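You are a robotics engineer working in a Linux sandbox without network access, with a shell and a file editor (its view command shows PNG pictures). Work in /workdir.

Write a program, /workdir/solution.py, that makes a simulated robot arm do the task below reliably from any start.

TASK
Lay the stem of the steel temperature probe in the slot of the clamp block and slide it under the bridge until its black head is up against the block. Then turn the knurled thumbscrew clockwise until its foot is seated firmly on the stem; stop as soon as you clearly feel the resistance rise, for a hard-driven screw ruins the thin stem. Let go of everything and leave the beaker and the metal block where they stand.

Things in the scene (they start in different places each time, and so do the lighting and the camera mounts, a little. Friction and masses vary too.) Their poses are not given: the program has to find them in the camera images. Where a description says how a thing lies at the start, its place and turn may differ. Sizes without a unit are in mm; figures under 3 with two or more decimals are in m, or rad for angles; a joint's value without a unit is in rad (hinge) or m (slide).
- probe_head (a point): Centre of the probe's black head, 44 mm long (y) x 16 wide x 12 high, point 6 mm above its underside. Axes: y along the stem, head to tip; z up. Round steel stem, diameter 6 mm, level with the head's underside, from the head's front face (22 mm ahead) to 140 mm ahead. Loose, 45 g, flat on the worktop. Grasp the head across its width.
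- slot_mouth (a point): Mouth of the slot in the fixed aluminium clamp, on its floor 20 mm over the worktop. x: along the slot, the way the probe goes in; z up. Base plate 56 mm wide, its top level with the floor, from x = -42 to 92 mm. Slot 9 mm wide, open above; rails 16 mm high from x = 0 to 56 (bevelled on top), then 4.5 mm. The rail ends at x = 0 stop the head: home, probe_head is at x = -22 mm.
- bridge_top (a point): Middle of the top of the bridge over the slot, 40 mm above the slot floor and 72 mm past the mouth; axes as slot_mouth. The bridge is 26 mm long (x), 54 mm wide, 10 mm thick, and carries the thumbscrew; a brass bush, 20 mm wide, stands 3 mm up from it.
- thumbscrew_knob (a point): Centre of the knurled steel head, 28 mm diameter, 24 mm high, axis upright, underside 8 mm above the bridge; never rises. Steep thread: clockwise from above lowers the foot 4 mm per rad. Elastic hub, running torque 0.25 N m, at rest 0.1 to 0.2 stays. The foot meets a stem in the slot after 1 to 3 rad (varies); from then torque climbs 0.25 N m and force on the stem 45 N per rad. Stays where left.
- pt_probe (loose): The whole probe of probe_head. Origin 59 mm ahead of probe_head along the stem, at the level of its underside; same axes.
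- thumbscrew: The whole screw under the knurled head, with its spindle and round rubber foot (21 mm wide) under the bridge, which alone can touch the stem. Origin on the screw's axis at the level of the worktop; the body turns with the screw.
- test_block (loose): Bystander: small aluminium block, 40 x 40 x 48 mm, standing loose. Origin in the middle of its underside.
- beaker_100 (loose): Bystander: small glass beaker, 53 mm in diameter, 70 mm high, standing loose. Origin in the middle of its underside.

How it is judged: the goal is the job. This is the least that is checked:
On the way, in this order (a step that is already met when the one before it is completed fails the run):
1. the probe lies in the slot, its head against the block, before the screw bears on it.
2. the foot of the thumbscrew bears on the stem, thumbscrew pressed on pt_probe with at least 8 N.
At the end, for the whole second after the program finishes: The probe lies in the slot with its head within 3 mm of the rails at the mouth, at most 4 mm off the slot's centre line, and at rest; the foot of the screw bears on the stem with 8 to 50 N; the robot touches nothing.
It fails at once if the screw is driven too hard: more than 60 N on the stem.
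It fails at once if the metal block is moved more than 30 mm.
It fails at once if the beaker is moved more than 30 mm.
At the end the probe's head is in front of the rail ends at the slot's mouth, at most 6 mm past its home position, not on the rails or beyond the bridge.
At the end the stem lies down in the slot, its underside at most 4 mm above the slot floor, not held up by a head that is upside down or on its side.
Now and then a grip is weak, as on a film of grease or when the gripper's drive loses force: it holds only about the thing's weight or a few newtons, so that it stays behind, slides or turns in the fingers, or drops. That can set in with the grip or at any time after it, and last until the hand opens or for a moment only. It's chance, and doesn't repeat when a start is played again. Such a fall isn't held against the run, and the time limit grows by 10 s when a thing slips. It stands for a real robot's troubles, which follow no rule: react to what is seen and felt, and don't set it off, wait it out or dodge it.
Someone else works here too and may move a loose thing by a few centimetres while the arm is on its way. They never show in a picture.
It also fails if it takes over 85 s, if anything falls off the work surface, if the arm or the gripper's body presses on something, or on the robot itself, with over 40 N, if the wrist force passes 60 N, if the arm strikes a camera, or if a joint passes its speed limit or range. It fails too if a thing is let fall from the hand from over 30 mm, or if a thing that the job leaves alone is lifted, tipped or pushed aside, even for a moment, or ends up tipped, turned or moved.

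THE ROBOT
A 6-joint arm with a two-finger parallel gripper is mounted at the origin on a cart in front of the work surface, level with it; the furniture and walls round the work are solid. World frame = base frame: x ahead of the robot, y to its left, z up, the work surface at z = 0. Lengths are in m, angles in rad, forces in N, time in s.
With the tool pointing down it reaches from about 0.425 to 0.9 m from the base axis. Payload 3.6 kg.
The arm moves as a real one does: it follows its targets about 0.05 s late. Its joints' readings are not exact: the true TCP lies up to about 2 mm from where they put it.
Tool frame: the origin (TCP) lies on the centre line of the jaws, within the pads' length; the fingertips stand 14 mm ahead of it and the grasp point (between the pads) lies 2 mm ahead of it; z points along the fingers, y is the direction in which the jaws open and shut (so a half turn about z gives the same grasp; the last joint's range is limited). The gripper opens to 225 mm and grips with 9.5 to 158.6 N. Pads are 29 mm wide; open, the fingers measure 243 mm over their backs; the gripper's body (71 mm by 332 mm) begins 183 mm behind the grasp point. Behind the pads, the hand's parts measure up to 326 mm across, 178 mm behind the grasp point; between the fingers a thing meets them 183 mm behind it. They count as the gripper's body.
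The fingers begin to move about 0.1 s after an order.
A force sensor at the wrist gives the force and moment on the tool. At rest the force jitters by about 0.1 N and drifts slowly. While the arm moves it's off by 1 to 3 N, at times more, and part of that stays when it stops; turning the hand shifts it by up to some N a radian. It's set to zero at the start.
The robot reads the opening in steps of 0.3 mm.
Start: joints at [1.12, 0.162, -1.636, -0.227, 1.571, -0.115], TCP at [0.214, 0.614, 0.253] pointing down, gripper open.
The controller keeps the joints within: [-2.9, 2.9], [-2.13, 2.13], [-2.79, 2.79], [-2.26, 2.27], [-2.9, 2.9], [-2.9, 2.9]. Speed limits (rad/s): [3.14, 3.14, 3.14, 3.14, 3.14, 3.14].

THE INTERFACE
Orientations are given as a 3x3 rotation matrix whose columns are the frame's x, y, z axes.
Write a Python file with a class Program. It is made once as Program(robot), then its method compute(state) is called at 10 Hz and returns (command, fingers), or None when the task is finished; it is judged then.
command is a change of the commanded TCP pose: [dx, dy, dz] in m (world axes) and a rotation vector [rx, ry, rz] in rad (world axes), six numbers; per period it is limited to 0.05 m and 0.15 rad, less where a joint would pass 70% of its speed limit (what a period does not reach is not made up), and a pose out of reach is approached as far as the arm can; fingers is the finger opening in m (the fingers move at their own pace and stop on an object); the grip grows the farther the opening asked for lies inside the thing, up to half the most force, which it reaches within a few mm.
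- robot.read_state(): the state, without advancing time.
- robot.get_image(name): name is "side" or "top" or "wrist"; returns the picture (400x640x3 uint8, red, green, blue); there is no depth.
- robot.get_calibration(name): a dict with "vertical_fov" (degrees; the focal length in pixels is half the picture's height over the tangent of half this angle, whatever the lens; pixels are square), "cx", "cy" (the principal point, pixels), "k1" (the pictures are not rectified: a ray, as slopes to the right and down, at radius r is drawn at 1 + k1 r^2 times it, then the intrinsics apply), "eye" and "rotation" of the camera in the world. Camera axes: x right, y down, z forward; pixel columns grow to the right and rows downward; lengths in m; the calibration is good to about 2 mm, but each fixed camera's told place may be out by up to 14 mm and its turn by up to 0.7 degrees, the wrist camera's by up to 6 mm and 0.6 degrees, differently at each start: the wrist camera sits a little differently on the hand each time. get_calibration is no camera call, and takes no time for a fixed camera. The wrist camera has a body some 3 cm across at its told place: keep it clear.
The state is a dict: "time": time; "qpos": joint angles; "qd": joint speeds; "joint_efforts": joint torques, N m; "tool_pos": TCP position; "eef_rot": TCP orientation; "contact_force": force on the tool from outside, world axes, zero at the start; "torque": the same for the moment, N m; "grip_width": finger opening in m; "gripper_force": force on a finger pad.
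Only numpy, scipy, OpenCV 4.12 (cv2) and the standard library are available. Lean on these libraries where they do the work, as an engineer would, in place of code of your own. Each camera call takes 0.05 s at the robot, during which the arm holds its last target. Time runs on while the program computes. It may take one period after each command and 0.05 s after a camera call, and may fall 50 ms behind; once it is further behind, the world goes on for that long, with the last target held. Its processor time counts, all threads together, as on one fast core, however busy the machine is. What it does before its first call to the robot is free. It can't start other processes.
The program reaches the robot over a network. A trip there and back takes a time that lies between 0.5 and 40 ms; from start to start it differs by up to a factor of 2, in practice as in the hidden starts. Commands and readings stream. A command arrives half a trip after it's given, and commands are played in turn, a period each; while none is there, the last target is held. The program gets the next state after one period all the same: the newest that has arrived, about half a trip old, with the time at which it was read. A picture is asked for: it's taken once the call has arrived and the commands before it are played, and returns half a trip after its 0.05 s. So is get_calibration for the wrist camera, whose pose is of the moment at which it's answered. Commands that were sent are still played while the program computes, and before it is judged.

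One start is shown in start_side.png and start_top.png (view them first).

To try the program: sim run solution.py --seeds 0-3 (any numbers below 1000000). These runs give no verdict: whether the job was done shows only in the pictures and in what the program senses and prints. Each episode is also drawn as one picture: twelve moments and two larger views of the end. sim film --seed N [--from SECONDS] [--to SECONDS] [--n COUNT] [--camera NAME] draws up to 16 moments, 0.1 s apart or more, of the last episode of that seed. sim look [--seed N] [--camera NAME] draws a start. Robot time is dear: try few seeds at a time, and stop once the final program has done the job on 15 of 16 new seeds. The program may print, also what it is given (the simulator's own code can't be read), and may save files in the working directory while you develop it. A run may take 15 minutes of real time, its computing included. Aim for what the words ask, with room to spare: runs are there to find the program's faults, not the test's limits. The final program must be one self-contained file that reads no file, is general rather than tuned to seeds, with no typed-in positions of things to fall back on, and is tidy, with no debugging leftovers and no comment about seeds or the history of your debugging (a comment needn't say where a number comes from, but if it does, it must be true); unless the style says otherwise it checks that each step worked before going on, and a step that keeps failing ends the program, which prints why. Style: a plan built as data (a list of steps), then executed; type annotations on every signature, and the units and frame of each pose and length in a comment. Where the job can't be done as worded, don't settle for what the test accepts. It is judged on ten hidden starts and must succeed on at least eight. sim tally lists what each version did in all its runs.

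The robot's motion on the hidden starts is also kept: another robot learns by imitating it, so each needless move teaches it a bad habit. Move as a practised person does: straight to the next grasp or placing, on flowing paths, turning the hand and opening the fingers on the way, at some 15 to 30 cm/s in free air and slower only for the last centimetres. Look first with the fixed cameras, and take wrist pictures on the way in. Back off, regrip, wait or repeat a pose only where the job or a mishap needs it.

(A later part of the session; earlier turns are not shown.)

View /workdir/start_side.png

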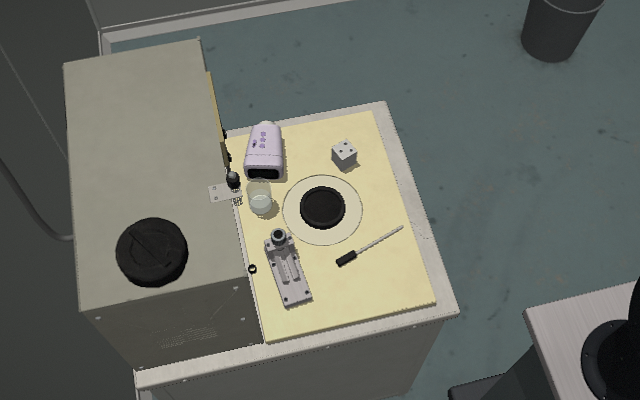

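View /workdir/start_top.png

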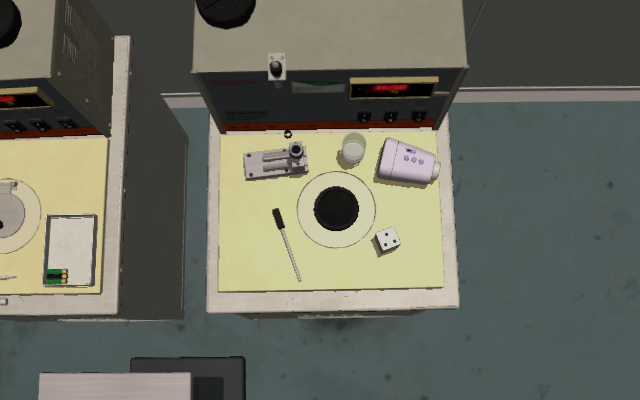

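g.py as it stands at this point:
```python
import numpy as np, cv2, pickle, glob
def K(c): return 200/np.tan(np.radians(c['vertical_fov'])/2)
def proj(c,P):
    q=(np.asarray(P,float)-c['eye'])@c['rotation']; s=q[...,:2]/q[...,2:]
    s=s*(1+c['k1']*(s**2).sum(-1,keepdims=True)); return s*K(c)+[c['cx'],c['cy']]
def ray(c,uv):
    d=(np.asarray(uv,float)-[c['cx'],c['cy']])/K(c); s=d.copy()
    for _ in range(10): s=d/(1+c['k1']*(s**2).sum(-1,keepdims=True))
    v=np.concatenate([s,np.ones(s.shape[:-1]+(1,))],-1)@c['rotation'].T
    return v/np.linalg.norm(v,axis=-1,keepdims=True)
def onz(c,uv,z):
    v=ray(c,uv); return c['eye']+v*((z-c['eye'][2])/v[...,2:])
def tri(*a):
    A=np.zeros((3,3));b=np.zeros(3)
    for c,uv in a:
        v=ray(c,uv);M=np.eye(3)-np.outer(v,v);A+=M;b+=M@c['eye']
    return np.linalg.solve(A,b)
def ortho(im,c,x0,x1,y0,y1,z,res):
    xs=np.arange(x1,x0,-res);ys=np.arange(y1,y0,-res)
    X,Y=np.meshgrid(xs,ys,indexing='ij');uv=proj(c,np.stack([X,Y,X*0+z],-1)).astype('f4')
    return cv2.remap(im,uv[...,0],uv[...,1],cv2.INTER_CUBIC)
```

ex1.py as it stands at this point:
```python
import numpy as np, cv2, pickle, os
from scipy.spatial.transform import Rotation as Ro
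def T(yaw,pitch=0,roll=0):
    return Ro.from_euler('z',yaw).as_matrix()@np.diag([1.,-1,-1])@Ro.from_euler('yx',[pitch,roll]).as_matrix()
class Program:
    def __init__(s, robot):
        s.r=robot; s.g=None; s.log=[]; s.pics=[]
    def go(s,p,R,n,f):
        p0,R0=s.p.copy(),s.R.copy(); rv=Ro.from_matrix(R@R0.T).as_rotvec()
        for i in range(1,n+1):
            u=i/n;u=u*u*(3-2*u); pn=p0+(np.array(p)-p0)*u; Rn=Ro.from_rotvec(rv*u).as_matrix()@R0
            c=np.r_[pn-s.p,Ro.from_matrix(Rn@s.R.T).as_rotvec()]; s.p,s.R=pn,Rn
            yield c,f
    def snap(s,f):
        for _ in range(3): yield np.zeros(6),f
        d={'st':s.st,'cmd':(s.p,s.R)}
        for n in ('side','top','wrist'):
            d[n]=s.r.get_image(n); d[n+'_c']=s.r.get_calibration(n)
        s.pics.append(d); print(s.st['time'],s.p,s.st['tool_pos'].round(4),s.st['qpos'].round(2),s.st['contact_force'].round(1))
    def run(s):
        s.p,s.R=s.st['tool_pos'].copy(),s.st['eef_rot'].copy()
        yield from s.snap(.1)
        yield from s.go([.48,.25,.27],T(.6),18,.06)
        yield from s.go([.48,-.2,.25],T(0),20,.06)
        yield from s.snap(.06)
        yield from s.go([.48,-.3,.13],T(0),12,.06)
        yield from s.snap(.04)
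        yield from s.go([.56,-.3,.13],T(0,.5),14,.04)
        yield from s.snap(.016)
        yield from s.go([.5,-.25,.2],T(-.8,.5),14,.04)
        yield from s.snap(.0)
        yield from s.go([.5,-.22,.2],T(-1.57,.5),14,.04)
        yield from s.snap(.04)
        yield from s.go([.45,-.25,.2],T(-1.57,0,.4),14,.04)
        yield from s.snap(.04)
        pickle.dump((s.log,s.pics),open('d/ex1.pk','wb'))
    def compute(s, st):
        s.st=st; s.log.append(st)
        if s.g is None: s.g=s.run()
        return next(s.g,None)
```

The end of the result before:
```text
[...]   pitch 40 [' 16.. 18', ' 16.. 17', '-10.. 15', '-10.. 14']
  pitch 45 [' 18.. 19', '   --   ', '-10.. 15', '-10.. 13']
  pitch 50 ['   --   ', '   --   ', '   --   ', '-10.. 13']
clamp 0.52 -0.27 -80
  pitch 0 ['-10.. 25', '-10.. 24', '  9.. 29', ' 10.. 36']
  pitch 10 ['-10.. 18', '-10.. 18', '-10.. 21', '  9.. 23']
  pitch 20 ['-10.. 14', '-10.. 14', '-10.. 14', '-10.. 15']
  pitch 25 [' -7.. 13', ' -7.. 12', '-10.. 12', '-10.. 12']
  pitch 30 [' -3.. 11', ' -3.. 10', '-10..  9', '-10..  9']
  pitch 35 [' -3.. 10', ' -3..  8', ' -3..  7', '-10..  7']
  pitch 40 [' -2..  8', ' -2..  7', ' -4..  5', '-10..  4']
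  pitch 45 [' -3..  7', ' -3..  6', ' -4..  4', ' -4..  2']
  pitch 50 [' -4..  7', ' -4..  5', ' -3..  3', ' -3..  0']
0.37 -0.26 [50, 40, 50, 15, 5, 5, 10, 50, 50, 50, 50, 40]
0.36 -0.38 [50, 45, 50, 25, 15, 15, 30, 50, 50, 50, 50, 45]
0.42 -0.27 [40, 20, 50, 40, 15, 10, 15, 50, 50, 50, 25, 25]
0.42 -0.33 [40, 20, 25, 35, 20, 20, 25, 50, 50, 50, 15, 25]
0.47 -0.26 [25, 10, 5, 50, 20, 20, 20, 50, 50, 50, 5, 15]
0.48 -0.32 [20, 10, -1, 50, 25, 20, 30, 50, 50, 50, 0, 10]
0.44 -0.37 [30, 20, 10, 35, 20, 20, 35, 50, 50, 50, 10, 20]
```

```bash
cd /workdir; python3 - <<'E'
s=open('ex1.py').read()
a=s.index("        yield from s.snap(.1)");b=s.index("        pickle.dump")
s=s[:a]+'''        yield from s.go([.48,.25,.27],T(0),16,.02)
        yield from s.go([.46,-.2,.2],T(-1.57),18,.02)
        for pre,p,R,d in [(None,[.465,-.26,.07],T(-1.5708),[1,0,0]),([.47,-.14,.07],[.55,-.155,.07],T(-1.5708),[0,-1,0]),(None,[.55,-.035,.07],T(-1.5708),[0,1,0]),([.46,-.15,.12],[.46,-.33,.12],T(-3.1416),None),(None,[.58,-.365,.12],T(-3.1416),[1,0,0])]:
            if pre: yield from s.go(pre,s.R,10,.02)
            yield from s.go(p,R,18 if d is None else 10,.02)
            if d is None: continue
            for _ in range(3): yield np.zeros(6),.02
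            f0=s.st['contact_force'].copy(); d=np.array(d)*.0012
            for i in range(42):
                if np.linalg.norm(s.st['contact_force']-f0)>6: break
                s.p=s.p+d; yield np.r_[d,0,0,0],.02
            print(i,s.p,s.st['tool_pos'],s.st['contact_force']-f0)
            yield from s.go(s.p-d*15,R,4,.02)
'''+s[b:].replace('ex1.pk','ex3.pk')
open('ex3.py','w').write(s)
E
sim run ex3.py --seeds 0; python3 -c "
from g import *
log,P=pickle.load(open('d/ex3.pk','rb'))
for i,s in enumerate(log):
  if any(np.linalg.norm(t['contact_force'])>6 for t in log[max(i-1,0):i+3]): print(round(s['time'],1),s['tool_pos'].round(4),s['contact_force'].round(1),s['torque'].round(2))
P=pickle.load(open('d/ex1.pk','rb'))[1][2]
s,t=P['side_c'],P['top_c'];st=P['st']
for a,b in [((399,260),(125,131)),((352,270),(126,171)),((291,76),(350,131))]: print(st['eef_rot'].T@(tri((s,a),(t,b))-st['tool_pos']))
"
```

```text
seed 0: ran (24.81 s)
  peaks (forces smoothed over 0.04 s; joint_speed as a share of its limit): {'wrist_N': 18.32, 'joint_speed': 0.34}
  printed:
    25 [ 0.495 -0.26   0.07 ] [ 0.49436549 -0.25975125  0.07048674] [-25.45515236   4.5849337    9.00247216]
    22 [ 0.55   -0.1814  0.07  ] [ 0.55012978 -0.18026779  0.07047134] [4.11889801e-03 6.14040226e+00 1.03325573e+00]
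    27 [ 0.55   -0.0026  0.07  ] [ 0.5500913  -0.00354941  0.07064664] [-1.9727998  -8.60495824  1.35072371]
    21 [ 0.6052 -0.365   0.12  ] [ 0.60453772 -0.36464425  0.12046496] [-17.63153452   3.49606104   4.46976787]
seed 0 drawn, picture: /workdir/pics/film_52_0.png
1 run
7.0 [ 0.492  -0.2597  0.0705] [ 0.  -2.4  0.4] [-0.04 -0.01 -0.02]
7.1 [ 0.4932 -0.2597  0.0705] [-0.4 -2.2  0.3] [-0.03 -0.02 -0.03]
7.2 [ 0.4944 -0.2598  0.0705] [-25.7   2.    9.3] [0.54 0.94 0.84]
7.3 [ 0.494  -0.2602  0.0703] [-10.8  -2.6   1.5] [-0.06  0.66 -0.  ]
7.4 [ 0.4926 -0.2599  0.0701] [ 2.1 -2.5  1.9] [-0.09 -0.32 -0.02]
16.3 [ 0.5501 -0.0054  0.0706] [ 0.  -2.7  0.3] [-0.04 -0.01 -0.03]
16.4 [ 0.5501 -0.0042  0.0706] [-0.3 -2.8  0.4] [-0.05 -0.01 -0.02]
16.5 [ 0.5501 -0.0035  0.0706] [ -2.1 -11.2   1.5] [-0.94  0.06 -0.92]
16.6 [ 0.5501 -0.0036  0.0707] [ -1.3 -10.4   1.3] [-0.83 -0.03 -0.85]
16.7 [ 0.55   -0.0057  0.0706] [-0.8 -0.7 -0. ] [ 0.11  0.01 -0.02]
22.9 [ 0.6023 -0.3646  0.1205] [-1.3 -0.9  0.3] [-0.03  0.02 -0.01]
23.0 [ 0.6035 -0.3646  0.1205] [-1.9 -1.1  0.1] [-0.03  0.02 -0.01]
23.1 [ 0.6045 -0.3646  0.1205] [-19.3   2.1   4.8] [0.34 1.73 0.14]
23.2 [ 0.6045 -0.3647  0.1203] [-19.6  -4.6   1. ] [-0.37  1.91 -0.08]
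23.3 [ 0.6028 -0.3635  0.1193] [ 0.7 -1.1  1. ] [-0.04 -0.24  0.01]
[ 0.00137797 -0.16796963 -0.37262386]
[ 0.00618301 -0.16266507 -0.28884352]
[ 0.03669715  0.15774011 -0.31162218]
```

```bash
cd /workdir; cat > pad.py <<'E'
from g import *
from scipy.optimize import least_squares
from scipy.spatial.transform import Rotation as Ro
import itertools
P,C=pickle.load(open('d/ba.pk','rb'))
t=np.array([0.0968259,-0.01134449,-0.2786049]);R=np.array([[-0.00512841,-0.97467472,-0.22356851],[0.99992963,-0.00738989,0.00927992],[-0.01069705,-0.22350519,0.97464404]])
c=dict(C[0]);c['eye']=t;c['rotation']=R
def outl(im):
    f=im[190:320].astype('f4');red=(f[...,0]-1.5*f[...,1]-0*f[...,2]);red=(f[...,0]-f[...,1])/(f[...,0]+f[...,1]+10)
    red=cv2.resize(red,None,fx=3,fy=3,interpolation=cv2.INTER_LINEAR)
    cs,_=cv2.findContours((red>.25).astype('u1'),cv2.RETR_EXTERNAL,cv2.CHAIN_APPROX_NONE)
    return np.concatenate([k[::4,0] for k in cs if len(k)>200])/3-1/3+[0,190]
def sd(c,box,w,pts):
    o=[]
    for s in(1,-1):
        X=np.array([(x,s*(w/2+y),z) for x in box[:2] for y in box[2:4] for z in box[4:6]])
        sl=(X-c['eye'])@c['rotation'];sl=sl[:,:2]/sl[:,2:]
        h=sl[cv2.convexHull(sl.astype('f4'),returnPoints=False)[:,0]];e=np.roll(h,-1,0)-h;n=e[:,::-1]*[1,-1];n/=np.linalg.norm(n,axis=1)[:,None]
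        o.append((pts@n.T-(n*h).sum(1)).max(1))
    return np.minimum(*o)*346
def slopes(uv):
    v=ray(c,uv)@c['rotation'];return v[:,:2]/v[:,2:]
D=[(d['st']['grip_width'],slopes(outl(d['wrist']))) for d in P[:10]]
d=pickle.load(open('d/s0.pk','rb'));D.append((d['st']['grip_width'],slopes(outl(d['wrist']))))
b=np.array([-.0145,.0145,0,.003,-.06,.013])
for fs in(3,.5):
  o=least_squares(lambda b:np.concatenate([sd(c,b,w,p) for w,p in D]),b,loss='cauchy',f_scale=fs,x_scale=1e-3);b=o.x;print((b*1e3).round(2),np.median(abs(o.fun)))
for s in range(24):
  d=pickle.load(open(f'd/s{s}.pk','rb'));p=slopes(outl(d['wrist']));w=d['st']['grip_width']
  def cam(x):
    k=dict(c);k['eye']=t+x[:3];k['rotation']=Ro.from_rotvec(x[3:]).as_matrix()@R;return k
  x=np.zeros(6)
  for fs in(5,.5): o=least_squares(lambda x:sd(cam(x),b,w,p),x,loss='cauchy',f_scale=fs,x_scale=1e-3);x=o.x
  print(s,((t+x[:3]-[.09197,-.00826,-.2816])*1e3).round(1),(np.degrees(x[3:]+[-0.01,0.0025,0.0052])).round(2),np.median(abs(o.fun)).round(2),len(p))
for w,p in D:
  x=least_squares(lambda x:sd(cam(x),b,w,p),np.zeros(6),loss='cauchy',f_scale=.5,x_scale=1e-3).x;print(round(w,3),(x*1e3).round(1))
E
python3 pad.py
```

```text
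[-12.54  13.85   0.41   2.73 -89.42  11.05] 0.5168346292577009
[-12.58  13.42   0.43   2.87 -89.03  10.98] 0.4767028825481398
0 [ 4.6 -2.   3.2] [-0.35  0.14  0.25] 28.37 703
1 [14.7 21.1  8.6] [ 2.95 -2.98  1.84] 10.32 863
2 [6.1 0.1 1.2] [ 0.36 -0.04 -0.21] 27.4 696
3 [1.1 0.2 4. ] [-0.11  0.18  0.13] 23.78 687
4 [-0.9  1.3 -3.3] [0.14 0.45 0.32] 1.88 615
5 [-3.  -0.2 -0.5] [ 0.28  0.09 -0.11] 0.64 542
6 [ 1.5 -1.1  6.1] [-0.02  0.22  0.26] 23.3 688
7 [0.9 3.5 2.8] [0.31 0.4  0.46] 22.06 677
8 [3.  3.2 3.2] [ 0.39  0.08 -0.2 ] 22.98 694
9 [29.8 53.2 28.9] [10.06 -9.81  6.07] 9.97 675
10 [ 5.1  4.6 -1.2] [-0.07 -0.01  0.29] 22.59 664
11 [ 5.8  0.9 -0.4] [0.7  0.16 0.12] 27.29 690
12 [-0.4  0.8  5.6] [-0.1   0.13 -0.03] 22.23 694
13 [ 3.3 -0.7  4.7] [ 0.58 -0.45  0.07] 21.91 675
14 [ 5.  -0.7  2.7] [-0.05 -0.15  0.05] 25.33 692
15 [1.  8.1 5.7] [0.33 0.19 0.3 ] 8.49 973
16 [5.5 3.3 4.6] [ 0.43 -0.06  0.16] 20.04 483
17 [-1.7  1.8  5.9] [ 0.33  0.01 -0.28] 18.73 681
18 [ 5.2 -0.1  5.7] [ 0.19  0.02 -0.2 ] 27.68 714
19 [3.5 3.5 2.1] [ 0.11 -0.24 -0.31] 23.62 689
20 [0.6 0.5 3.6] [-0.03  0.42  0.23] 21.53 692
21 [-0.   1.5  3.6] [ 0.44 -0.07  0.19] 20.14 678
22 [4.3 0.8 0.2] [ 0.23 -0.25  0.42] 24.52 676
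23 [2.5 0.3 6.5] [ 0.32  0.3  -0.16] 24.41 706
0.2 [ 0.4  2.   0.   7.1 -1.9  1. ]
0.16 [-0.1  1.2 -0.   4.1  0.3 -0.1]
0.13 [-0.1  0.6  0.   2.1 -0.5 -0.3]
0.1 [ 0.6  0.7  0.4  0.3 -2.7  3.7]
0.1 [ 0.7  1.2  0.2  3.  -3.6  2.9]
0.1 [ 1.1  1.6  0.1  4.  -3.9  5.1]
0.07 [ 1.1  1.5 -0.5  2.7 -2.9  7.3]
0.04 [ 1.7  0.6 -0.8  1.  -4.7  1.8]
0.016 [ 5.7 -0.2 -5.4  2.4 -9.7 -5.4]
0.1 [ 0.3  1.7 -0.2  3.2 -0.6  7. ]
0.225 [-0.2  1.1  0.2  4.   0.  -0.8]
```

```bash
cd /workdir; cat > pad2.py <<'E'
exec(open('pad.py').read().split("for s in range(24)")[0])
I=[]
for d in (P[0],P[4],pickle.load(open('d/s1.pk','rb')),pickle.load(open('d/s9.pk','rb'))):
  w=d['st']['grip_width'];row=[]
  for s in(-1,1):
    X=np.array([(x,s*(w/2+y),z) for x in b[:2] for y in b[2:4] for z in b[4:6]]);u=proj(c,X);o=(u.mean(0)-[50,55]).astype(int)
    im=cv2.resize(d['wrist'][o[1]:o[1]+110,o[0]:o[0]+100,::-1],None,fx=5,fy=5,interpolation=cv2.INTER_NEAREST)
    cv2.polylines(im,[cv2.convexHull(((u-o+.5)*5).astype('i4'))],True,(0,255,0));
    for p in outl(d['wrist']): cv2.circle(im,tuple(((p-o+.5)*5).astype(int)),1,(255,255,0))
    row.append(im)
  I.append(np.vstack(row))
cv2.imwrite('m.png',np.hstack(I))
E
python3 pad2.py
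```

View /workdir/m.png

```text
[-12.54  13.85   0.41   2.73 -89.42  11.05] 0.5168346292577009
[-12.58  13.42   0.43   2.87 -89.03  10.98] 0.4767028825481398
```

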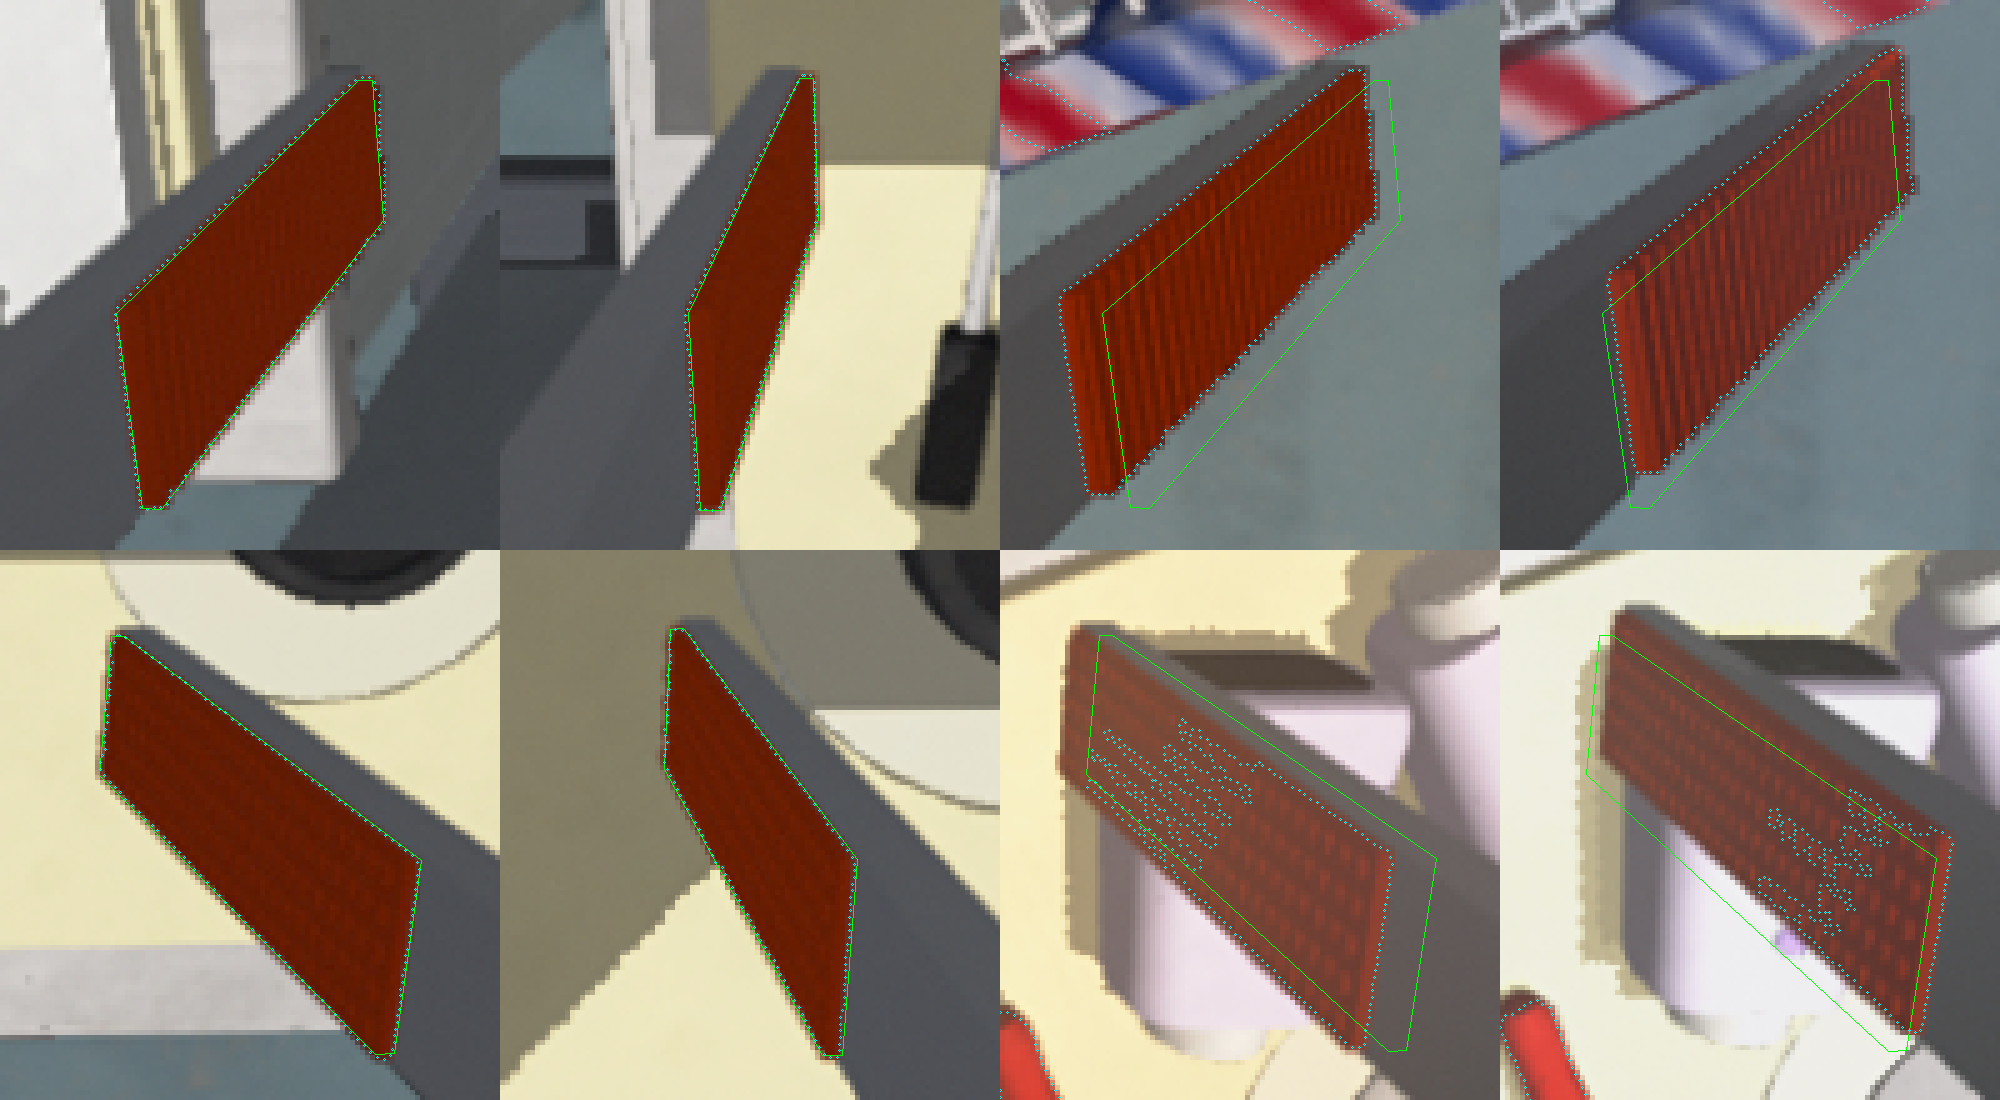

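```bash
cd /workdir; cat > p1.py <<'E'
"""Lay the temperature probe in the clamp block, slide it home and seat the thumbscrew on it.

The clamp stands close to a tall cabinet and the hand's body is a long bar, so an upright hand
does not fit there. The probe is therefore held with the hand leaning back along the stem, and
the screw is turned in strokes with the hand leaning away from the cabinet.

Units are m, rad, s, N and N m. Frames:
  world  the robot's base; the worktop is z = 0.
  tool   origin at the TCP, z along the fingers, y the way the jaws open, camera on the +x side.
  clamp  origin on the worktop under the slot's mouth, x along the slot, z up.
  probe  origin under the centre of the head, x along the stem, z up.
A hand pose is [x, y, z, yaw, lean] in the world: the TCP, the heading of the tool's x axis (not
wrapped, as it stands for the last joint), and how far the hand leans back from that heading.
The jaws' axis is always level. A place is [x, y, heading] of a clamp or probe frame in the world.
"""
from __future__ import annotations

import itertools
from dataclasses import dataclass, replace
from typing import Any, Callable, Generator, Optional, Sequence

import cv2
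import numpy as np
from scipy.interpolate import BSpline
from scipy.optimize import least_squares
from scipy.spatial.transform import Rotation

cv2.setNumThreads(1)

Array = np.ndarray
Command = tuple[Array, float]
Motion = Generator[Command, None, Any]

PERIOD = 0.1  # s

# The arm: shoulder height, upper arm, forearm, sideways offset, wrist link, wrist to TCP (m).
SHOULDER, UPPER_ARM, FOREARM, SIDE_OFFSET, WRIST_LINK, TOOL = 0.2799, 0.4294, 0.34454, 0.07479, 0.2409, 0.37378
# Joint ranges used (rad): inside the controller's, and keeping the wrist off the shoulder.
JOINT_LOW = np.array([-2.8, -2.0, -2.68, -2.2, 0.3, -2.84])
JOINT_HIGH = np.array([2.8, 2.0, -0.3, 2.2, 2.8, 2.84])

# Boxes are [low corner, high corner].
# The hand behind the fingers (m, tool frame): body, wrist camera, wrist.
HAND_BOXES = np.array([[[-0.0355, -0.166, -0.315], [0.0355, 0.166, -0.176]],
                       [[0.07, -0.033, -0.303], [0.118, 0.015, -0.256]],
                       [[-0.05, -0.05, -0.44], [0.05, 0.05, -0.315]]])
TIP_REACH, TIP_HALF_WIDTH = 0.014, 0.0145  # m, the fingertips along tool z and x
# A red pad (m, tool frame, y counted outward from the jaw's face).
PAD_BOX = np.array([[-0.013, 0.0, -0.089], [0.013, 0.003, 0.011]])

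# The cell's fixed furniture (m, world): cabinet, its thermometer holder, its display, the next
# bench's cabinet.
FURNITURE = np.array([[[0.659, -0.70, -0.1], [1.0, -0.215, 0.33]],
                      [[0.64, -0.387, 0.24], [0.7, -0.343, 0.39]],
                      [[0.64, -0.66, 0.19], [0.7, -0.48, 0.29]],
                      [[0.659, 0.031, -0.1], [1.0, 0.52, 0.33]]])
WORKTOP = np.array([[0.32, -0.69], [0.655, -0.22]])  # m, world x and y

# The clamp (m, clamp frame).
FLOOR = 0.020  # height of the slot's floor
KNOB_X, KNOB_TOP = 0.072, 0.092
CLAMP_BOXES = np.array([[[-0.042, -0.028, 0.0], [0.092, 0.028, FLOOR]],
                        [[0.0, -0.018, FLOOR], [0.059, 0.018, 0.036]],
                        [[0.059, -0.028, FLOOR], [0.085, 0.028, 0.063]],
                        [[0.058, -0.014, 0.063], [0.086, 0.014, KNOB_TOP]]])
# Its dark marks: four bolts in the plate, two in the bridge, and the cap of the knob.
CLAMP_MARKS = np.array([[-0.030, 0.0215, 0.021], [-0.030, -0.0215, 0.021],
                        [0.046, 0.0215, 0.021], [0.046, -0.0215, 0.021],
                        [0.072, 0.022, 0.0605], [0.072, -0.022, 0.0605], [KNOB_X, 0.0, 0.0925]])

# The probe (m, probe frame).
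HEAD_HALF, HEAD_WIDTH, HEAD_HEIGHT, STEM_END = 0.022, 0.016, 0.012, 0.140
PROBE_BOXES = np.array([[[-HEAD_HALF, -0.008, 0.0], [HEAD_HALF, 0.008, HEAD_HEIGHT]],
                        [[HEAD_HALF, -0.003, 0.0], [STEM_END, 0.003, 0.006]]])


# ---------------------------------------------------------------------------------- geometry

def wrap(angle: Array | float) -> Array | float:
    """The same angle in [-pi, pi)."""
    return (angle + np.pi) % (2 * np.pi) - np.pi


def heading(angle: Array | float) -> Array:
    """Level unit vector(s) with the given heading."""
    return np.stack([np.cos(angle), np.sin(angle), np.zeros_like(angle)], -1)


def tool_axes(poses: Array) -> Array:
    """Rotation matrices (tool to world) of hand poses."""
    ahead, lean = heading(poses[..., 3]), poses[..., 4:5]
    up = np.array([0.0, 0.0, 1.0])
    return np.stack([ahead * np.cos(lean) + up * np.sin(lean), heading(poses[..., 3] - np.pi / 2),
                     ahead * np.sin(lean) - up * np.cos(lean)], -1)


def place_axes(place: Array) -> Array:
    """Rotation matrix (to world) of a place."""
    return np.stack([heading(place[2]), heading(place[2] + np.pi / 2), [0.0, 0.0, 1.0]], -1)


def to_world(place: Array, points: Array | Sequence[float]) -> Array:
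    """Points of a place's frame in the world (m)."""
    return np.asarray(points) @ place_axes(place).T + [place[0], place[1], 0.0]


def to_local(place: Array, points: Array) -> Array:
    """World points in a place's frame (m)."""
    return (points - [place[0], place[1], 0.0]) @ place_axes(place)


def corners(box: Array) -> Array:
    """The eight corners of a box."""
    return np.array(list(itertools.product(*box.T)))


def joints(poses: Array) -> Array:
    """Joint angles (rad) for N hand poses, with the elbow up."""
    axes = tool_axes(poses)
    wrist = poses[:, :3] - TOOL * axes[..., 2]
    radius = np.maximum(np.hypot(wrist[:, 0], wrist[:, 1]), SIDE_OFFSET)
    q1 = np.arctan2(wrist[:, 1], wrist[:, 0]) - np.arcsin(SIDE_OFFSET / radius)
    outward = heading(q1)
    q5 = np.arccos(-np.sum(axes[..., 2] * heading(q1 + np.pi / 2), 1))
    link = np.arctan2(-axes[:, 2, 2], np.sum(axes[..., 2] * outward, 1))
    u = np.sum(wrist * outward, 1) - WRIST_LINK * np.sin(link)
    v = wrist[:, 2] - SHOULDER - WRIST_LINK * np.cos(link)
    q3 = -np.arccos(np.clip((u * u + v * v - UPPER_ARM ** 2 - FOREARM ** 2) / (2 * UPPER_ARM * FOREARM), -1, 1))
    q2 = np.arctan2(u, v) - np.arctan2(-FOREARM * np.sin(q3), UPPER_ARM + FOREARM * np.cos(q3))
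    along = np.einsum("ni,nij->nj", outward * np.sin(link)[:, None] + np.outer(np.cos(link), [0, 0, 1]), axes)
    turn = q1 - poses[:, 3]
    return np.stack([q1, q2, q3, link - q2 + q3, q5, turn + wrap(np.arctan2(-along[:, 1], along[:, 0]) - turn)], 1)


def box_gap(origins: Array, axes: Array, moving: Array, fixed: Array) -> Array:
    """Least separation (m, negative inside) between boxes in N frames and axis-aligned boxes."""
    world = np.broadcast_to(np.eye(3), axes.shape)
    own = axes.transpose(0, 2, 1)
    crossed = np.cross(world[:, :, None], own[:, None]).reshape(-1, 9, 3)
    normals = np.concatenate([world, own, crossed / (np.linalg.norm(crossed, axis=2, keepdims=True) + 1e-9)], 1)
    normals[np.linalg.norm(normals, axis=2) < 0.5] = [0.0, 0.0, 1.0]
    local = normals @ axes
    middle = local @ moving.mean(1).T + normals @ origins[:, :, None]
    extent = np.abs(local) @ (moving[:, 1] - moving[:, 0]).T / 2
    apart = np.abs(middle[..., None] - (normals @ fixed.mean(1).T)[:, :, None])
    gaps = apart - extent[..., None] - (np.abs(normals) @ (fixed[:, 1] - fixed[:, 0]).T / 2)[:, :, None]
    return gaps.max(1).min((1, 2))


def finger_boxes(opening: float) -> Array:
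    """Tips and shanks of both fingers (m, tool frame)."""
    boxes = []
    for side in (-1, 1):
        for half_width, thickness, z in ((TIP_HALF_WIDTH + 0.001, 0.012, (-0.04, TIP_REACH)),
                                         (0.02, 0.022, (-0.176, -0.04))):
            y = sorted([side * opening / 2, side * (opening / 2 + thickness)])
            boxes.append([[-half_width, y[0], z[0]], [half_width, y[1], z[1]]])
    return np.array(boxes)


def room(poses: Array) -> Array:
    """Room (m) between the hand and the furniture at N poses; negative also out of reach."""
    q = joints(poses)
    slack = np.minimum(q - JOINT_LOW, JOINT_HIGH - q).min(1)
    gap = box_gap(poses[:, :3], tool_axes(poses), HAND_BOXES, FURNITURE)
    return np.where(slack < 0, np.minimum(gap, 0) + 0.1 * slack, gap)


def clamp_gap(clamp: Array, origins: Array, axes: Array, boxes: Array) -> Array:
    """Separation (m) between the clamp and boxes in N frames given in the world."""
    return box_gap(to_local(clamp, origins), place_axes(clamp).T @ axes, boxes, CLAMP_BOXES)


# ------------------------------------------------------------------------------------ vision

@dataclass(frozen=True)
class Camera:
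    """A lens and its pose in some frame (the world, or the tool for the wrist camera's mount)."""
    focal: float  # pixels
    centre: Array  # pixels
    k1: float
    eye: Array  # m
    axes: Array  # camera to frame

    @staticmethod
    def told(c: dict) -> Camera:
        """The camera of a calibration that the robot reports."""
        return Camera(200 / np.tan(np.radians(c["vertical_fov"]) / 2), np.array([c["cx"], c["cy"]]),
                      c["k1"], np.array(c["eye"]), np.array(c["rotation"]))

    def moved(self, origin: Array, axes: Array) -> Camera:
        """The same camera in the frame in which its own frame has this origin and these axes."""
        return replace(self, eye=origin + axes @ self.eye, axes=axes @ self.axes)

    def slopes(self, points: Array) -> Array:
        """Ray slopes (right, down) towards points."""
        local = (points - self.eye) @ self.axes
        return local[..., :2] / np.maximum(local[..., 2:], 1e-3)

    def project(self, points: Array) -> Array:
        """Pixels at which points are drawn."""
        s = self.slopes(points)
        return s * (1 + self.k1 * np.minimum(np.sum(s * s, -1, keepdims=True), 2.0)) * self.focal + self.centre

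    def undistort(self, pixels: Array) -> Array:
        """Ray slopes (right, down) of N pixels."""
        matrix = np.array([[self.focal, 0, self.centre[0]], [0, self.focal, self.centre[1]], [0, 0, 1]])
        return cv2.undistortPoints(pixels.reshape(-1, 1, 2).astype(float), matrix,
                                   np.array([self.k1, 0, 0, 0])).reshape(-1, 2)


def pad_corners(opening: float, side: int) -> Array:
    """Corners of one pad (m, tool frame)."""
    return (corners(PAD_BOX) + [0, opening / 2, 0]) * [1, side, 1]


def pad_outline(image: Array, mount: Camera, opening: float, side: int) -> Optional[Array]:
    """Ray slopes of points on the outline of one red pad in a wrist picture."""
    zoom, border = 3, 16
    expected = mount.project(pad_corners(opening, side))
    low, high = expected.min(0).astype(int) - border, expected.max(0).astype(int) + border
    patch = image[low[1]:high[1], low[0]:high[0]].astype(np.float32)
    redness = cv2.resize(patch[..., 0] - patch[..., 1], None, fx=zoom, fy=zoom)
    inside = np.zeros(redness.shape, np.uint8)
    cv2.fillConvexPoly(inside, cv2.convexHull(((expected - low) * zoom).astype(np.int32)), 1)
    level = np.percentile(redness[inside > 0], 60)
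    if level < 20:
        return None
    labels = cv2.connectedComponents((redness > 0.48 * level).astype(np.uint8))[1]
    pad = labels == 1 + np.bincount(labels[inside > 0])[1:].argmax()
    outline = cv2.findContours(pad.astype(np.uint8), cv2.RETR_EXTERNAL, cv2.CHAIN_APPROX_NONE)[0][0]
    return mount.undistort((outline[::5, 0] + 0.5) / zoom - 0.5 + low)


def outline_misfit(mount: Camera, pad: Array, outline: Array) -> Array:
    """How far (pixels) outline points lie outside the silhouette of a pad's corners."""
    s = mount.slopes(pad)
    hull = s[cv2.convexHull(s.astype(np.float32), returnPoints=False)[:, 0]]
    normals = (np.roll(hull, -1, 0) - hull)[:, ::-1] * [1, -1]
    normals /= np.linalg.norm(normals, axis=1, keepdims=True)
    return (outline @ normals.T - np.sum(normals * hull, 1)).max(1) * mount.focal


def calibrate_mount(image: Array, told: Camera, opening: float) -> Optional[Camera]:
    """The wrist camera's true pose in the tool frame, from where it sees the open pads."""
    pads = [(pad_corners(opening, side), pad_outline(image, told, opening, side)) for side in (-1, 1)]
    if any(outline is None for _, outline in pads):
        return None
    spread = np.array([0.004] * 3 + [0.006] * 3)  # m and rad: how far off the told mount tends to be

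    def shifted(x: Array) -> Camera:
        x = x * spread
        return replace(told, eye=told.eye + x[:3], axes=Rotation.from_rotvec(x[3:]).as_matrix() @ told.axes)

    def misfit(x: Array) -> Array:
        mount = shifted(x)
        return np.concatenate([outline_misfit(mount, pad, outline) for pad, outline in pads] + [0.5 * x])

    x = np.zeros(6)
    for scale in (4.0, 0.6):
        fit = least_squares(misfit, x, loss="soft_l1", f_scale=scale, diff_step=None, max_nfev=8, ftol=1e-3)
        x = fit.x
    return shifted(x) if np.median(np.abs(fit.fun)) < 1.0 else None


@dataclass(frozen=True)
class Picture:
    """A grey picture, the camera that took it (world), and a mask of pixels free of the hand."""
    grey: Array
    camera: Camera
    free: Array


class Overhead:
    """Part of a picture redrawn as seen from straight above, true to scale at one height."""
    CELL = 0.001  # m per pixel; columns run along world x, rows along world y

    def __init__(self, picture: Picture, area: Array, height: float) -> None:
        self.low, self.height, self.eye = area[0], height, picture.camera.eye
        coarse = 8
        count = np.ceil((area[1] - area[0]) / self.CELL / coarse).astype(int) + 1
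        x, y = np.meshgrid(*(self.low[i] + np.arange(count[i]) * coarse * self.CELL for i in (0, 1)))
        pixels = picture.camera.project(np.stack([x, y, np.full_like(x, height)], -1)).astype(np.float32)
        pixels = cv2.warpAffine(pixels, np.array([[coarse, 0, 0], [0, coarse, 0]], float),
                                tuple(int(n) for n in (count - 1) * coarse))
        self.grey = cv2.remap(picture.grey, pixels, None, cv2.INTER_LINEAR, borderMode=cv2.BORDER_REPLICATE)
        self.free = cv2.remap(picture.free, pixels, None, cv2.INTER_NEAREST)

    def cells(self, points: Array) -> Array:
        """Where world points are drawn (column, row)."""
        ray = points - self.eye
        return (self.eye[:2] + ray[..., :2] * (self.height - self.eye[2]) / ray[..., 2:] - self.low) / self.CELL

    def point(self, cell: Array, height: float) -> Array:
        """World x and y of what is drawn at a cell, given its height."""
        flat = self.low + np.asarray(cell) * self.CELL
        return self.eye[:2] + (flat - self.eye[:2]) * (height - self.eye[2]) / (self.height - self.eye[2])

    def sample(self, layer: Array, points: Array) -> Array:
        """Values of a layer at a two-dimensional grid of world points."""
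        return cv2.remap(layer, self.cells(points).astype(np.float32), None, cv2.INTER_LINEAR)

    def darkness(self, size: int) -> Array:
        """How much darker (0 to 1) than their surroundings things narrower than size cells are."""
        ground = cv2.morphologyEx(self.grey, cv2.MORPH_CLOSE, np.ones((size, size), np.uint8))
        return (1 - self.grey / np.maximum(ground, 1)) * self.free


def around(point: Array, reach: float) -> Array:
    """The square area (m, world x and y) round a point."""
    return np.array([point[:2] - reach, point[:2] + reach])


def spot_centre(view: Overhead, cell: Array, radius: int) -> Optional[Array]:
    """Centre (column, row) of a round dark spot of about this radius near a cell."""
    half = radius + 3
    y, x = np.mgrid[-half:half + 1, -half:half + 1]
    distance = np.hypot(x, y)
    for _ in range(3):
        patch, free = (cv2.getRectSubPix(layer, (2 * half + 1,) * 2, (float(cell[0]), float(cell[1])))
                       for layer in (view.grey, view.free))
        dark = np.percentile(patch[distance <= radius], 25)
        light = np.percentile(patch[(distance > radius + 1) & (distance <= half)], 30)
        if free[distance <= radius + 1].min() < 0.5 or dark > 0.8 * light:
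            return None
        weight = np.clip((0.85 * light + 0.15 * dark - patch) / (0.6 * (light - dark)), 0, 1) * (distance <= radius + 2)
        cell = cell + np.array([np.sum(weight * x), np.sum(weight * y)]) / weight.sum()
    return cell


def find_clamp(picture: Picture, area: Array, near: Optional[float] = None) -> Optional[tuple[Array, int]]:
    """The clamp's place and how many of its marks bear it out; near is its heading, if known."""
    view = Overhead(picture, area, CLAMP_MARKS[0, 2])
    bolts = cv2.GaussianBlur(view.darkness(11), (0, 0), 2.0)
    caps = cv2.GaussianBlur(view.darkness(25), (0, 0), 4.0)
    rows, columns = np.nonzero((caps == cv2.dilate(caps, np.ones((15, 15)))) & (caps > 0.35))
    turns = np.arange(-np.pi, np.pi, 0.025) if near is None else near + np.arange(-0.15, 0.15, 0.015)
    offsets = Rotation.from_euler("z", turns[:, None]).as_matrix() @ (CLAMP_MARKS[:6] - [KNOB_X, 0, 0]).T
    best, place = 0.0, None
    for cell in zip(columns, rows):
        knob = np.append(view.point(np.array(cell), KNOB_TOP), 0.0)
        scores = np.minimum(view.sample(bolts, knob + offsets.transpose(0, 2, 1)), 0.4).sum(1)
        if scores.max() > best:
            best, turn = scores.max(), turns[scores.argmax()]
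            place = np.append((knob - KNOB_X * heading(turn))[:2], turn)
    if best < 0.75:
        return None
    expected = view.cells(to_world(place, CLAMP_MARKS))
    seen = {i: spot_centre(view, cell, 9 if i == 6 else 4) for i, cell in enumerate(expected)}
    marks = [i for i, cell in seen.items() if cell is not None and np.linalg.norm(cell - expected[i]) < 4]
    if len(marks) < 4:
        return None
    cells = np.array([seen[i] for i in marks])
    fit = least_squares(lambda p: (view.cells(to_world(p, CLAMP_MARKS[marks])) - cells).ravel(), place,
                        loss="cauchy", f_scale=0.7, x_scale=[0.001, 0.001, 0.01], ftol=1e-4)
    agreed = int(np.sum(np.linalg.norm(fit.fun.reshape(-1, 2), axis=1) < 2.0))
    return (fit.x, agreed) if agreed >= 4 else None


def stem_evidence(view: Overhead, head: Array, turn: float, base: float) -> float:
    """How plainly (share of the brightness) a thin straight rod runs from a head at this heading."""
    along, across = np.meshgrid(np.arange(0.028, 0.136, 0.002), np.arange(-0.007, 0.0071, 0.001), indexing="ij")
    points = to_world(np.append(head, turn), np.stack([along, across, np.full_like(along, base + 0.003)], -1))
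    strip = np.log(view.sample(view.grey, points)[view.sample(view.free, points).min(1) > 0.5] + 5)
    if len(strip) < 12:
        return 0.0
    middle, left, right = strip[:, 3:-3], strip[:, :1], strip[:, -1:]
    ridge = np.maximum(middle - np.maximum(left, right), np.minimum(left, right) - middle).max(1)
    return float(np.percentile(ridge, 40))


def find_heads(view: Overhead) -> list[Array]:
    """Places (heading up to a half turn) of the black bars that could be the probe's head."""
    dark = cv2.morphologyEx(view.darkness(29), cv2.MORPH_OPEN, cv2.getStructuringElement(cv2.MORPH_ELLIPSE, (9, 9)))
    heads = []
    for level in (0.72, 0.6, 0.45):
        for outline in cv2.findContours((dark > level).astype(np.uint8), cv2.RETR_LIST, cv2.CHAIN_APPROX_SIMPLE)[0]:
            cell, (length, width), degrees = cv2.minAreaRect(outline)
            if length < width:
                length, width, degrees = width, length, degrees + 90
            head = view.point(np.array(cell), view.height)
            if (38 < length < 54 and 11 < width < 26 and cv2.contourArea(outline) > 0.75 * length * width
                    and all(np.linalg.norm(head - other[:2]) > 0.01 for other in heads)):
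                heads.append(fit_head(view, np.append(head, np.radians(degrees))))
    return heads


def fit_head(view: Overhead, place: Array) -> Array:
    """A head's place refined on the edges of its silhouette."""
    along, across = np.meshgrid(np.arange(-0.032, 0.0321, 0.0005), np.arange(-0.017, 0.0171, 0.0005), indexing="ij")
    patch = np.sqrt(view.sample(view.grey, to_world(place, np.stack([along, across, np.full_like(along, view.height)], -1))))

    def middle(profile: Array) -> float:
        half = len(profile) // 2
        edges = []
        for side in (profile[half::-1], profile[half:]):
            dark = np.median(side[:half // 3])
            rise = np.clip((side - dark) / max(np.percentile(side[-8:], 30) - dark, 0.5), 0, 1)
            edges.append(np.sum(1 - np.maximum.accumulate(np.clip(2.5 * rise - 0.75, 0, 1))))
        return 0.0005 * (edges[1] - edges[0]) / 2

    rear, front = middle(patch[32:48].mean(0)), middle(patch[81:97].mean(0))
    centre = to_world(place, [middle(patch[:, 26:43].mean(1)), (rear + front) / 2, 0.0])
    return np.array([centre[0], centre[1], place[2] + np.arctan2(front - rear, 0.0245)])


def find_probe(picture: Picture, area: Array, base: float = 0.0) -> Optional[Array]:
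    """The place of the probe lying at height base (m) with its head in the area."""
    view = Overhead(picture, area + [[-0.1], [0.1]], base + HEAD_HEIGHT / 2)
    best, place = 0.02, None
    for head in find_heads(view):
        if np.all(head[:2] > area[0]) and np.all(head[:2] < area[1]):
            for turn in np.add.outer([head[2], head[2] + np.pi], np.arange(-0.08, 0.081, 0.016)).ravel():
                evidence = stem_evidence(view, head[:2], turn, base)
                if evidence > best:
                    best, place = evidence, np.array([head[0], head[1], wrap(head[2] + np.pi * round((turn - head[2]) / np.pi))])
    return place


def fixed_picture(image: Array, camera: Camera) -> Picture:
    """A picture from a fixed camera."""
    grey = cv2.cvtColor(image, cv2.COLOR_RGB2GRAY).astype(np.float32)
    return Picture(grey, camera, np.ones_like(grey))


def wrist_picture(image: Array, mount: Camera, origin: Array, axes: Array, opening: float) -> Picture:
    """A wrist picture taken with the tool frame at origin (m, world), with the hand masked out."""
    picture = fixed_picture(image, mount.moved(origin, axes))
    picture.free[int(mount.project(np.array([0.025, 0.0, -0.172]))[1]):] = 0
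    for side in (-1, 1):
        finger = np.array([[x * half_width, side * (opening / 2 + y * thickness), z] for x in (-1, 1) for y in (0, 1)
                           for half_width, thickness, z in ((0.0155, 0.01, TIP_REACH), (0.019, 0.022, -0.176))])
        cv2.fillConvexPoly(picture.free, cv2.convexHull(mount.project(finger).round().astype(np.int32)), 0)
    return picture
E
cat > t1.py <<'E'
from p1 import *
import p1,pickle,time
P,C=pickle.load(open('d/ba.pk','rb'))
t=np.array([0.0968259,-0.01134449,-0.2786049]);R=np.array([[-0.00512841,-0.97467472,-0.22356851],[0.99992963,-0.00738989,0.00927992],[-0.01069705,-0.22350519,0.97464404]])
m0=replace(Camera.told(C[0]),eye=t,axes=R)
D=[(d['st']['grip_width'],s,pad_outline(d['wrist'],m0,d['st']['grip_width'],s)) for d in P[:7]+[pickle.load(open('d/s0.pk','rb'))] for s in(1,-1)]
def res(b):
    p1.PAD_BOX=b.reshape(2,3);return np.concatenate([outline_misfit(m0,pad_corners(w,s),o) for w,s,o in D])
o=least_squares(res,PAD_BOX.ravel(),loss='soft_l1',f_scale=.5,x_scale=1e-3);print((o.x*1e3).round(2),np.median(abs(res(o.x))))
E=[]
for s in range(24):
    d=pickle.load(open(f'd/s{s}.pk','rb'));st=d['st'];Rt=st['eef_rot']
    told=Camera.told(d['wrist_c']).moved(-Rt.T@st['tool_pos'],Rt.T)
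    t0=time.time();m=calibrate_mount(d['wrist'],told,st['grip_width']);t1=time.time()
    e=np.r_[(m.eye-told.eye)*1e3,np.degrees(Rotation.from_matrix(m.axes@told.axes.T).as_rotvec())];E.append(e)
    out=[]
    for n in('top','side'):
        pic=fixed_picture(d[n],Camera.told(d[n+'_c']))
        t2=time.time();c=find_clamp(pic,WORKTOP+[[-.04],[.04]]);t3=time.time();p=find_probe(pic,WORKTOP+[[-.02],[.02]]);t4=time.time()
        out+=[c and (c[0].round(3),c[1]),None if p is None else p.round(3)]
    print(s,e.round(1),*out,'%.3f %.3f %.3f'%(t1-t0,t3-t2,t4-t3))
print(np.mean(E,0),np.std(E,0))
for d in P:
    st=d['st'];pic=wrist_picture(d['wrist'],m0,st['tool_pos'],st['eef_rot'],st['grip_width'])
    t2=time.time();c=find_clamp(pic,around(np.array([.58,-.3]),.13),-1.75);t3=time.time();p=find_probe(pic,around(np.array([.37,-.26]),.07));t4=time.time()
    print(c,p,'%.3f %.3f'%(t3-t2,t4-t3))
E
OMP_NUM_THREADS=1 python3 t1.py
```

```text
[-12.76   0.4  -88.84  13.47   3.03  11.8 ] 0.2674754547379404
0 [ 4.9 -2.4  3.4 -0.4  0.1  0.2] (array([ 0.601, -0.273, -1.791]), 6) [ 0.374 -0.269 -0.186] (array([ 0.584, -0.26 , -1.778]), 7) [ 0.359 -0.26  -0.17 ] 0.010 0.016 0.018
1 [ 4.2  3.8  2.8 -0.2  0.1  0.2] (array([ 0.547, -0.27 , -1.375]), 4) [ 0.465 -0.32  -2.935] (array([ 0.555, -0.291, -1.373]), 7) [ 0.473 -0.341 -2.926] 0.012 0.016 0.017
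2 [ 6.2 -0.2  1.4  0.3 -0.  -0.2] (array([ 0.614, -0.266, -1.749]), 5) [ 0.397 -0.272 -1.763] (array([ 0.618, -0.253, -1.752]), 7) [ 0.405 -0.26  -1.77 ] 0.010 0.015 0.018
3 [ 1.3 -0.3  4.2 -0.2  0.2  0.1] (array([ 0.561, -0.307, -1.532]), 5) [ 0.39  -0.407  1.026] (array([ 0.564, -0.3  , -1.545]), 7) [ 0.392 -0.4    1.016] 0.010 0.017 0.020
4 [ 0.1  0.7 -2.6 -0.   0.2  0.4] (array([ 0.573, -0.284, -1.766]), 5) [ 0.355 -0.265 -0.034] (array([ 0.582, -0.284, -1.749]), 7) [ 0.362 -0.268 -0.008] 0.009 0.016 0.018
5 [-2.8 -0.7 -0.3  0.2  0.1 -0.1] (array([ 0.561, -0.275, -1.675]), 5) [ 0.413 -0.267 -1.894] (array([ 0.562, -0.269, -1.664]), 7) [ 0.414 -0.263 -1.874] 0.011 0.016 0.018
6 [ 1.6 -1.4  6.2 -0.1  0.2  0.3] (array([ 0.564, -0.276, -1.61 ]), 6) [ 0.364 -0.395  1.322] (array([ 0.571, -0.262, -1.631]), 7) [ 0.37  -0.379  1.301] 0.014 0.017 0.020
7 [1.1 2.9 2.9 0.2 0.4 0.4] (array([ 0.576, -0.278, -1.693]), 5) [ 0.415 -0.362  0.884] (array([ 0.574, -0.272, -1.684]), 7) [ 0.413 -0.356  0.878] 0.010 0.016 0.019
8 [ 3.   2.8  3.2  0.3  0.1 -0.2] (array([ 0.513, -0.263, -1.448]), 6) [ 0.435 -0.375 -1.981] (array([ 0.505, -0.275, -1.444]), 6) [ 0.426 -0.388 -1.996] 0.011 0.014 0.018
9 [ 2.7 -1.8  4.2  0.1 -0.3  0.1] (array([ 0.587, -0.331, -1.447]), 6) [ 0.425 -0.355  1.353] (array([ 0.571, -0.316, -1.431]), 7) [ 0.412 -0.343  1.365] 0.010 0.017 0.022
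10 [ 5.2  3.9 -1.1 -0.2  0.   0.2] (array([ 0.579, -0.31 , -1.733]), 5) [ 0.486 -0.272 -2.248] (array([ 0.578, -0.294, -1.722]), 7) [ 0.485 -0.257 -2.243] 0.011 0.016 0.018
11 [ 6.2  0.5 -0.2  0.6  0.1  0.1] (array([ 0.371, -0.398, -1.771]), 7) [ 0.407 -0.306 -0.401] (array([ 0.404, -0.402, -1.763]), 7) [ 0.438 -0.31  -0.403] 0.011 0.015 0.018
12 [-0.2  0.5  5.8 -0.2  0.1 -0. ] (array([ 0.54 , -0.289, -1.721]), 6) [ 0.393 -0.422  0.983] (array([ 0.538, -0.296, -1.702]), 7) [ 0.392 -0.433  1.02 ] 0.010 0.016 0.019
13 [ 2.7 -2.1  4.8  0.3 -0.3 -0. ] (array([ 0.61 , -0.273, -1.683]), 6) [ 0.399 -0.343  1.003] (array([ 0.583, -0.284, -1.671]), 7) [ 0.373 -0.356  0.985] 0.011 0.016 0.019
14 [ 4.9 -1.9  3.1 -0.3 -0.1 -0. ] (array([ 0.544, -0.259, -1.404]), 5) [ 0.474 -0.318  2.523] (array([ 0.557, -0.277, -1.407]), 7) [ 0.488 -0.336  2.529] 0.010 0.016 0.018
15 [-0.3  5.7  5.3 -0.1  0.6  0. ] (array([ 0.595, -0.289, -1.762]), 6) [ 0.454 -0.361  0.903] (array([ 0.589, -0.288, -1.771]), 7) [ 0.447 -0.36   0.925] 0.012 0.016 0.019
16 [ 4.5  1.1  4.8  0.1  0.2 -0.1] (array([ 0.568, -0.315, -1.639]), 5) [ 0.369 -0.398  0.596] (array([ 0.588, -0.314, -1.634]), 7) [ 0.389 -0.398  0.613] 0.012 0.018 0.019
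17 [-1.6  1.7  6.   0.3  0.  -0.3] (array([ 0.488, -0.267, -1.626]), 7) [ 0.411 -0.258 -1.979] (array([ 0.495, -0.286, -1.622]), 6) [ 0.417 -0.277 -1.969] 0.011 0.016 0.018
18 [ 5.5 -0.7  5.9  0.1  0.  -0.2] (array([ 0.539, -0.263, -1.754]), 5) [ 0.428 -0.357  1.542] (array([ 0.536, -0.256, -1.754]), 6) [ 0.426 -0.351  1.562] 0.011 0.015 0.018
19 [ 3.8  3.5  2.4  0.1 -0.3 -0.3] (array([ 0.57 , -0.254, -1.76 ]), 5) [ 0.447 -0.352  2.347] (array([ 0.576, -0.267, -1.759]), 7) [ 0.455 -0.364  2.349] 0.009 0.013 0.017
20 [ 0.9  0.2  3.7 -0.1  0.4  0.2] (array([ 0.578, -0.294, -1.554]), 6) [ 0.355 -0.382  0.467] (array([ 0.593, -0.289, -1.556]), 7) [ 0.372 -0.377  0.472] 0.009 0.015 0.017
21 [ 0.3  1.3  3.8  0.4 -0.1  0.2] (array([ 0.58 , -0.273, -1.758]), 6) [ 0.467 -0.343 -0.528] (array([ 0.549, -0.282, -1.749]), 7) [ 0.44  -0.352  2.613] 0.009 0.017 0.019
22 [ 4.4  0.5  0.3  0.2 -0.2  0.4] (array([ 0.568, -0.338, -1.509]), 5) [ 0.394 -0.258 -0.746] (array([ 0.561, -0.331, -1.499]), 7) [ 0.387 -0.253 -0.739] 0.009 0.014 0.017
23 [ 2.8 -0.2  6.8  0.2  0.3 -0.2] (array([ 0.594, -0.335, -1.754]), 6) [ 0.496 -0.259 -1.966] (array([ 0.588, -0.327, -1.731]), 7) [ 0.488 -0.254 -1.934] 0.010 0.015 0.017
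[2.56159011 0.73261237 3.20277297 0.06607504 0.08178484 0.04404639] [2.44514073 2.09019306 2.45020508 0.24384091 0.2234397  0.21997768]
(array([ 0.59256805, -0.27150784, -1.78529119]), 7) [ 0.36578479 -0.26892173 -0.17759286] 0.007 0.008
(array([ 0.5933189 , -0.27165611, -1.78722817]), 7) None 0.006 0.003
(array([ 0.5930996 , -0.27146079, -1.78475575]), 7) None 0.007 0.003
(array([ 0.5933055 , -0.2717259 , -1.79052872]), 5) None 0.006 0.003
(array([ 0.59296353, -0.27150854, -1.78679986]), 7) [ 0.36556232 -0.26883701 -0.18001535] 0.006 0.008
(array([ 0.59291396, -0.271708  , -1.78814632]), 7) [ 0.36654588 -0.26915912 -0.15018663] 0.008 0.008
(array([ 0.59283681, -0.27172756, -1.7868646 ]), 7) None 0.008 0.003
(array([ 0.59249829, -0.27178214, -1.78454295]), 5) [ 0.36551536 -0.26906545 -0.17717708] 0.007 0.009
(array([ 0.59265209, -0.27166282, -1.78168532]), 5) None 0.008 0.003
(array([ 0.59152356, -0.27134669, -1.78391266]), 6) [ 0.36512087 -0.26845311 -0.18234291] 0.007 0.009
(array([ 0.59256416, -0.27151325, -1.78529735]), 7) None 0.007 0.003
(array([ 0.59308548, -0.27202683, -1.78650168]), 7) None 0.008 0.003
(array([ 0.59310343, -0.27160145, -1.78106763]), 4) None 0.007 0.003
(array([ 0.59190553, -0.2714107 , -1.78648112]), 7) None 0.008 0.003
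(array([ 0.59273436, -0.27200197, -1.78881372]), 7) [ 0.36602839 -0.26904292 -0.17779989] 0.007 0.009
(array([ 0.5931796 , -0.27217901, -1.78202038]), 4) [ 0.36661216 -0.26984702 -0.17827706] 0.007 0.009
```

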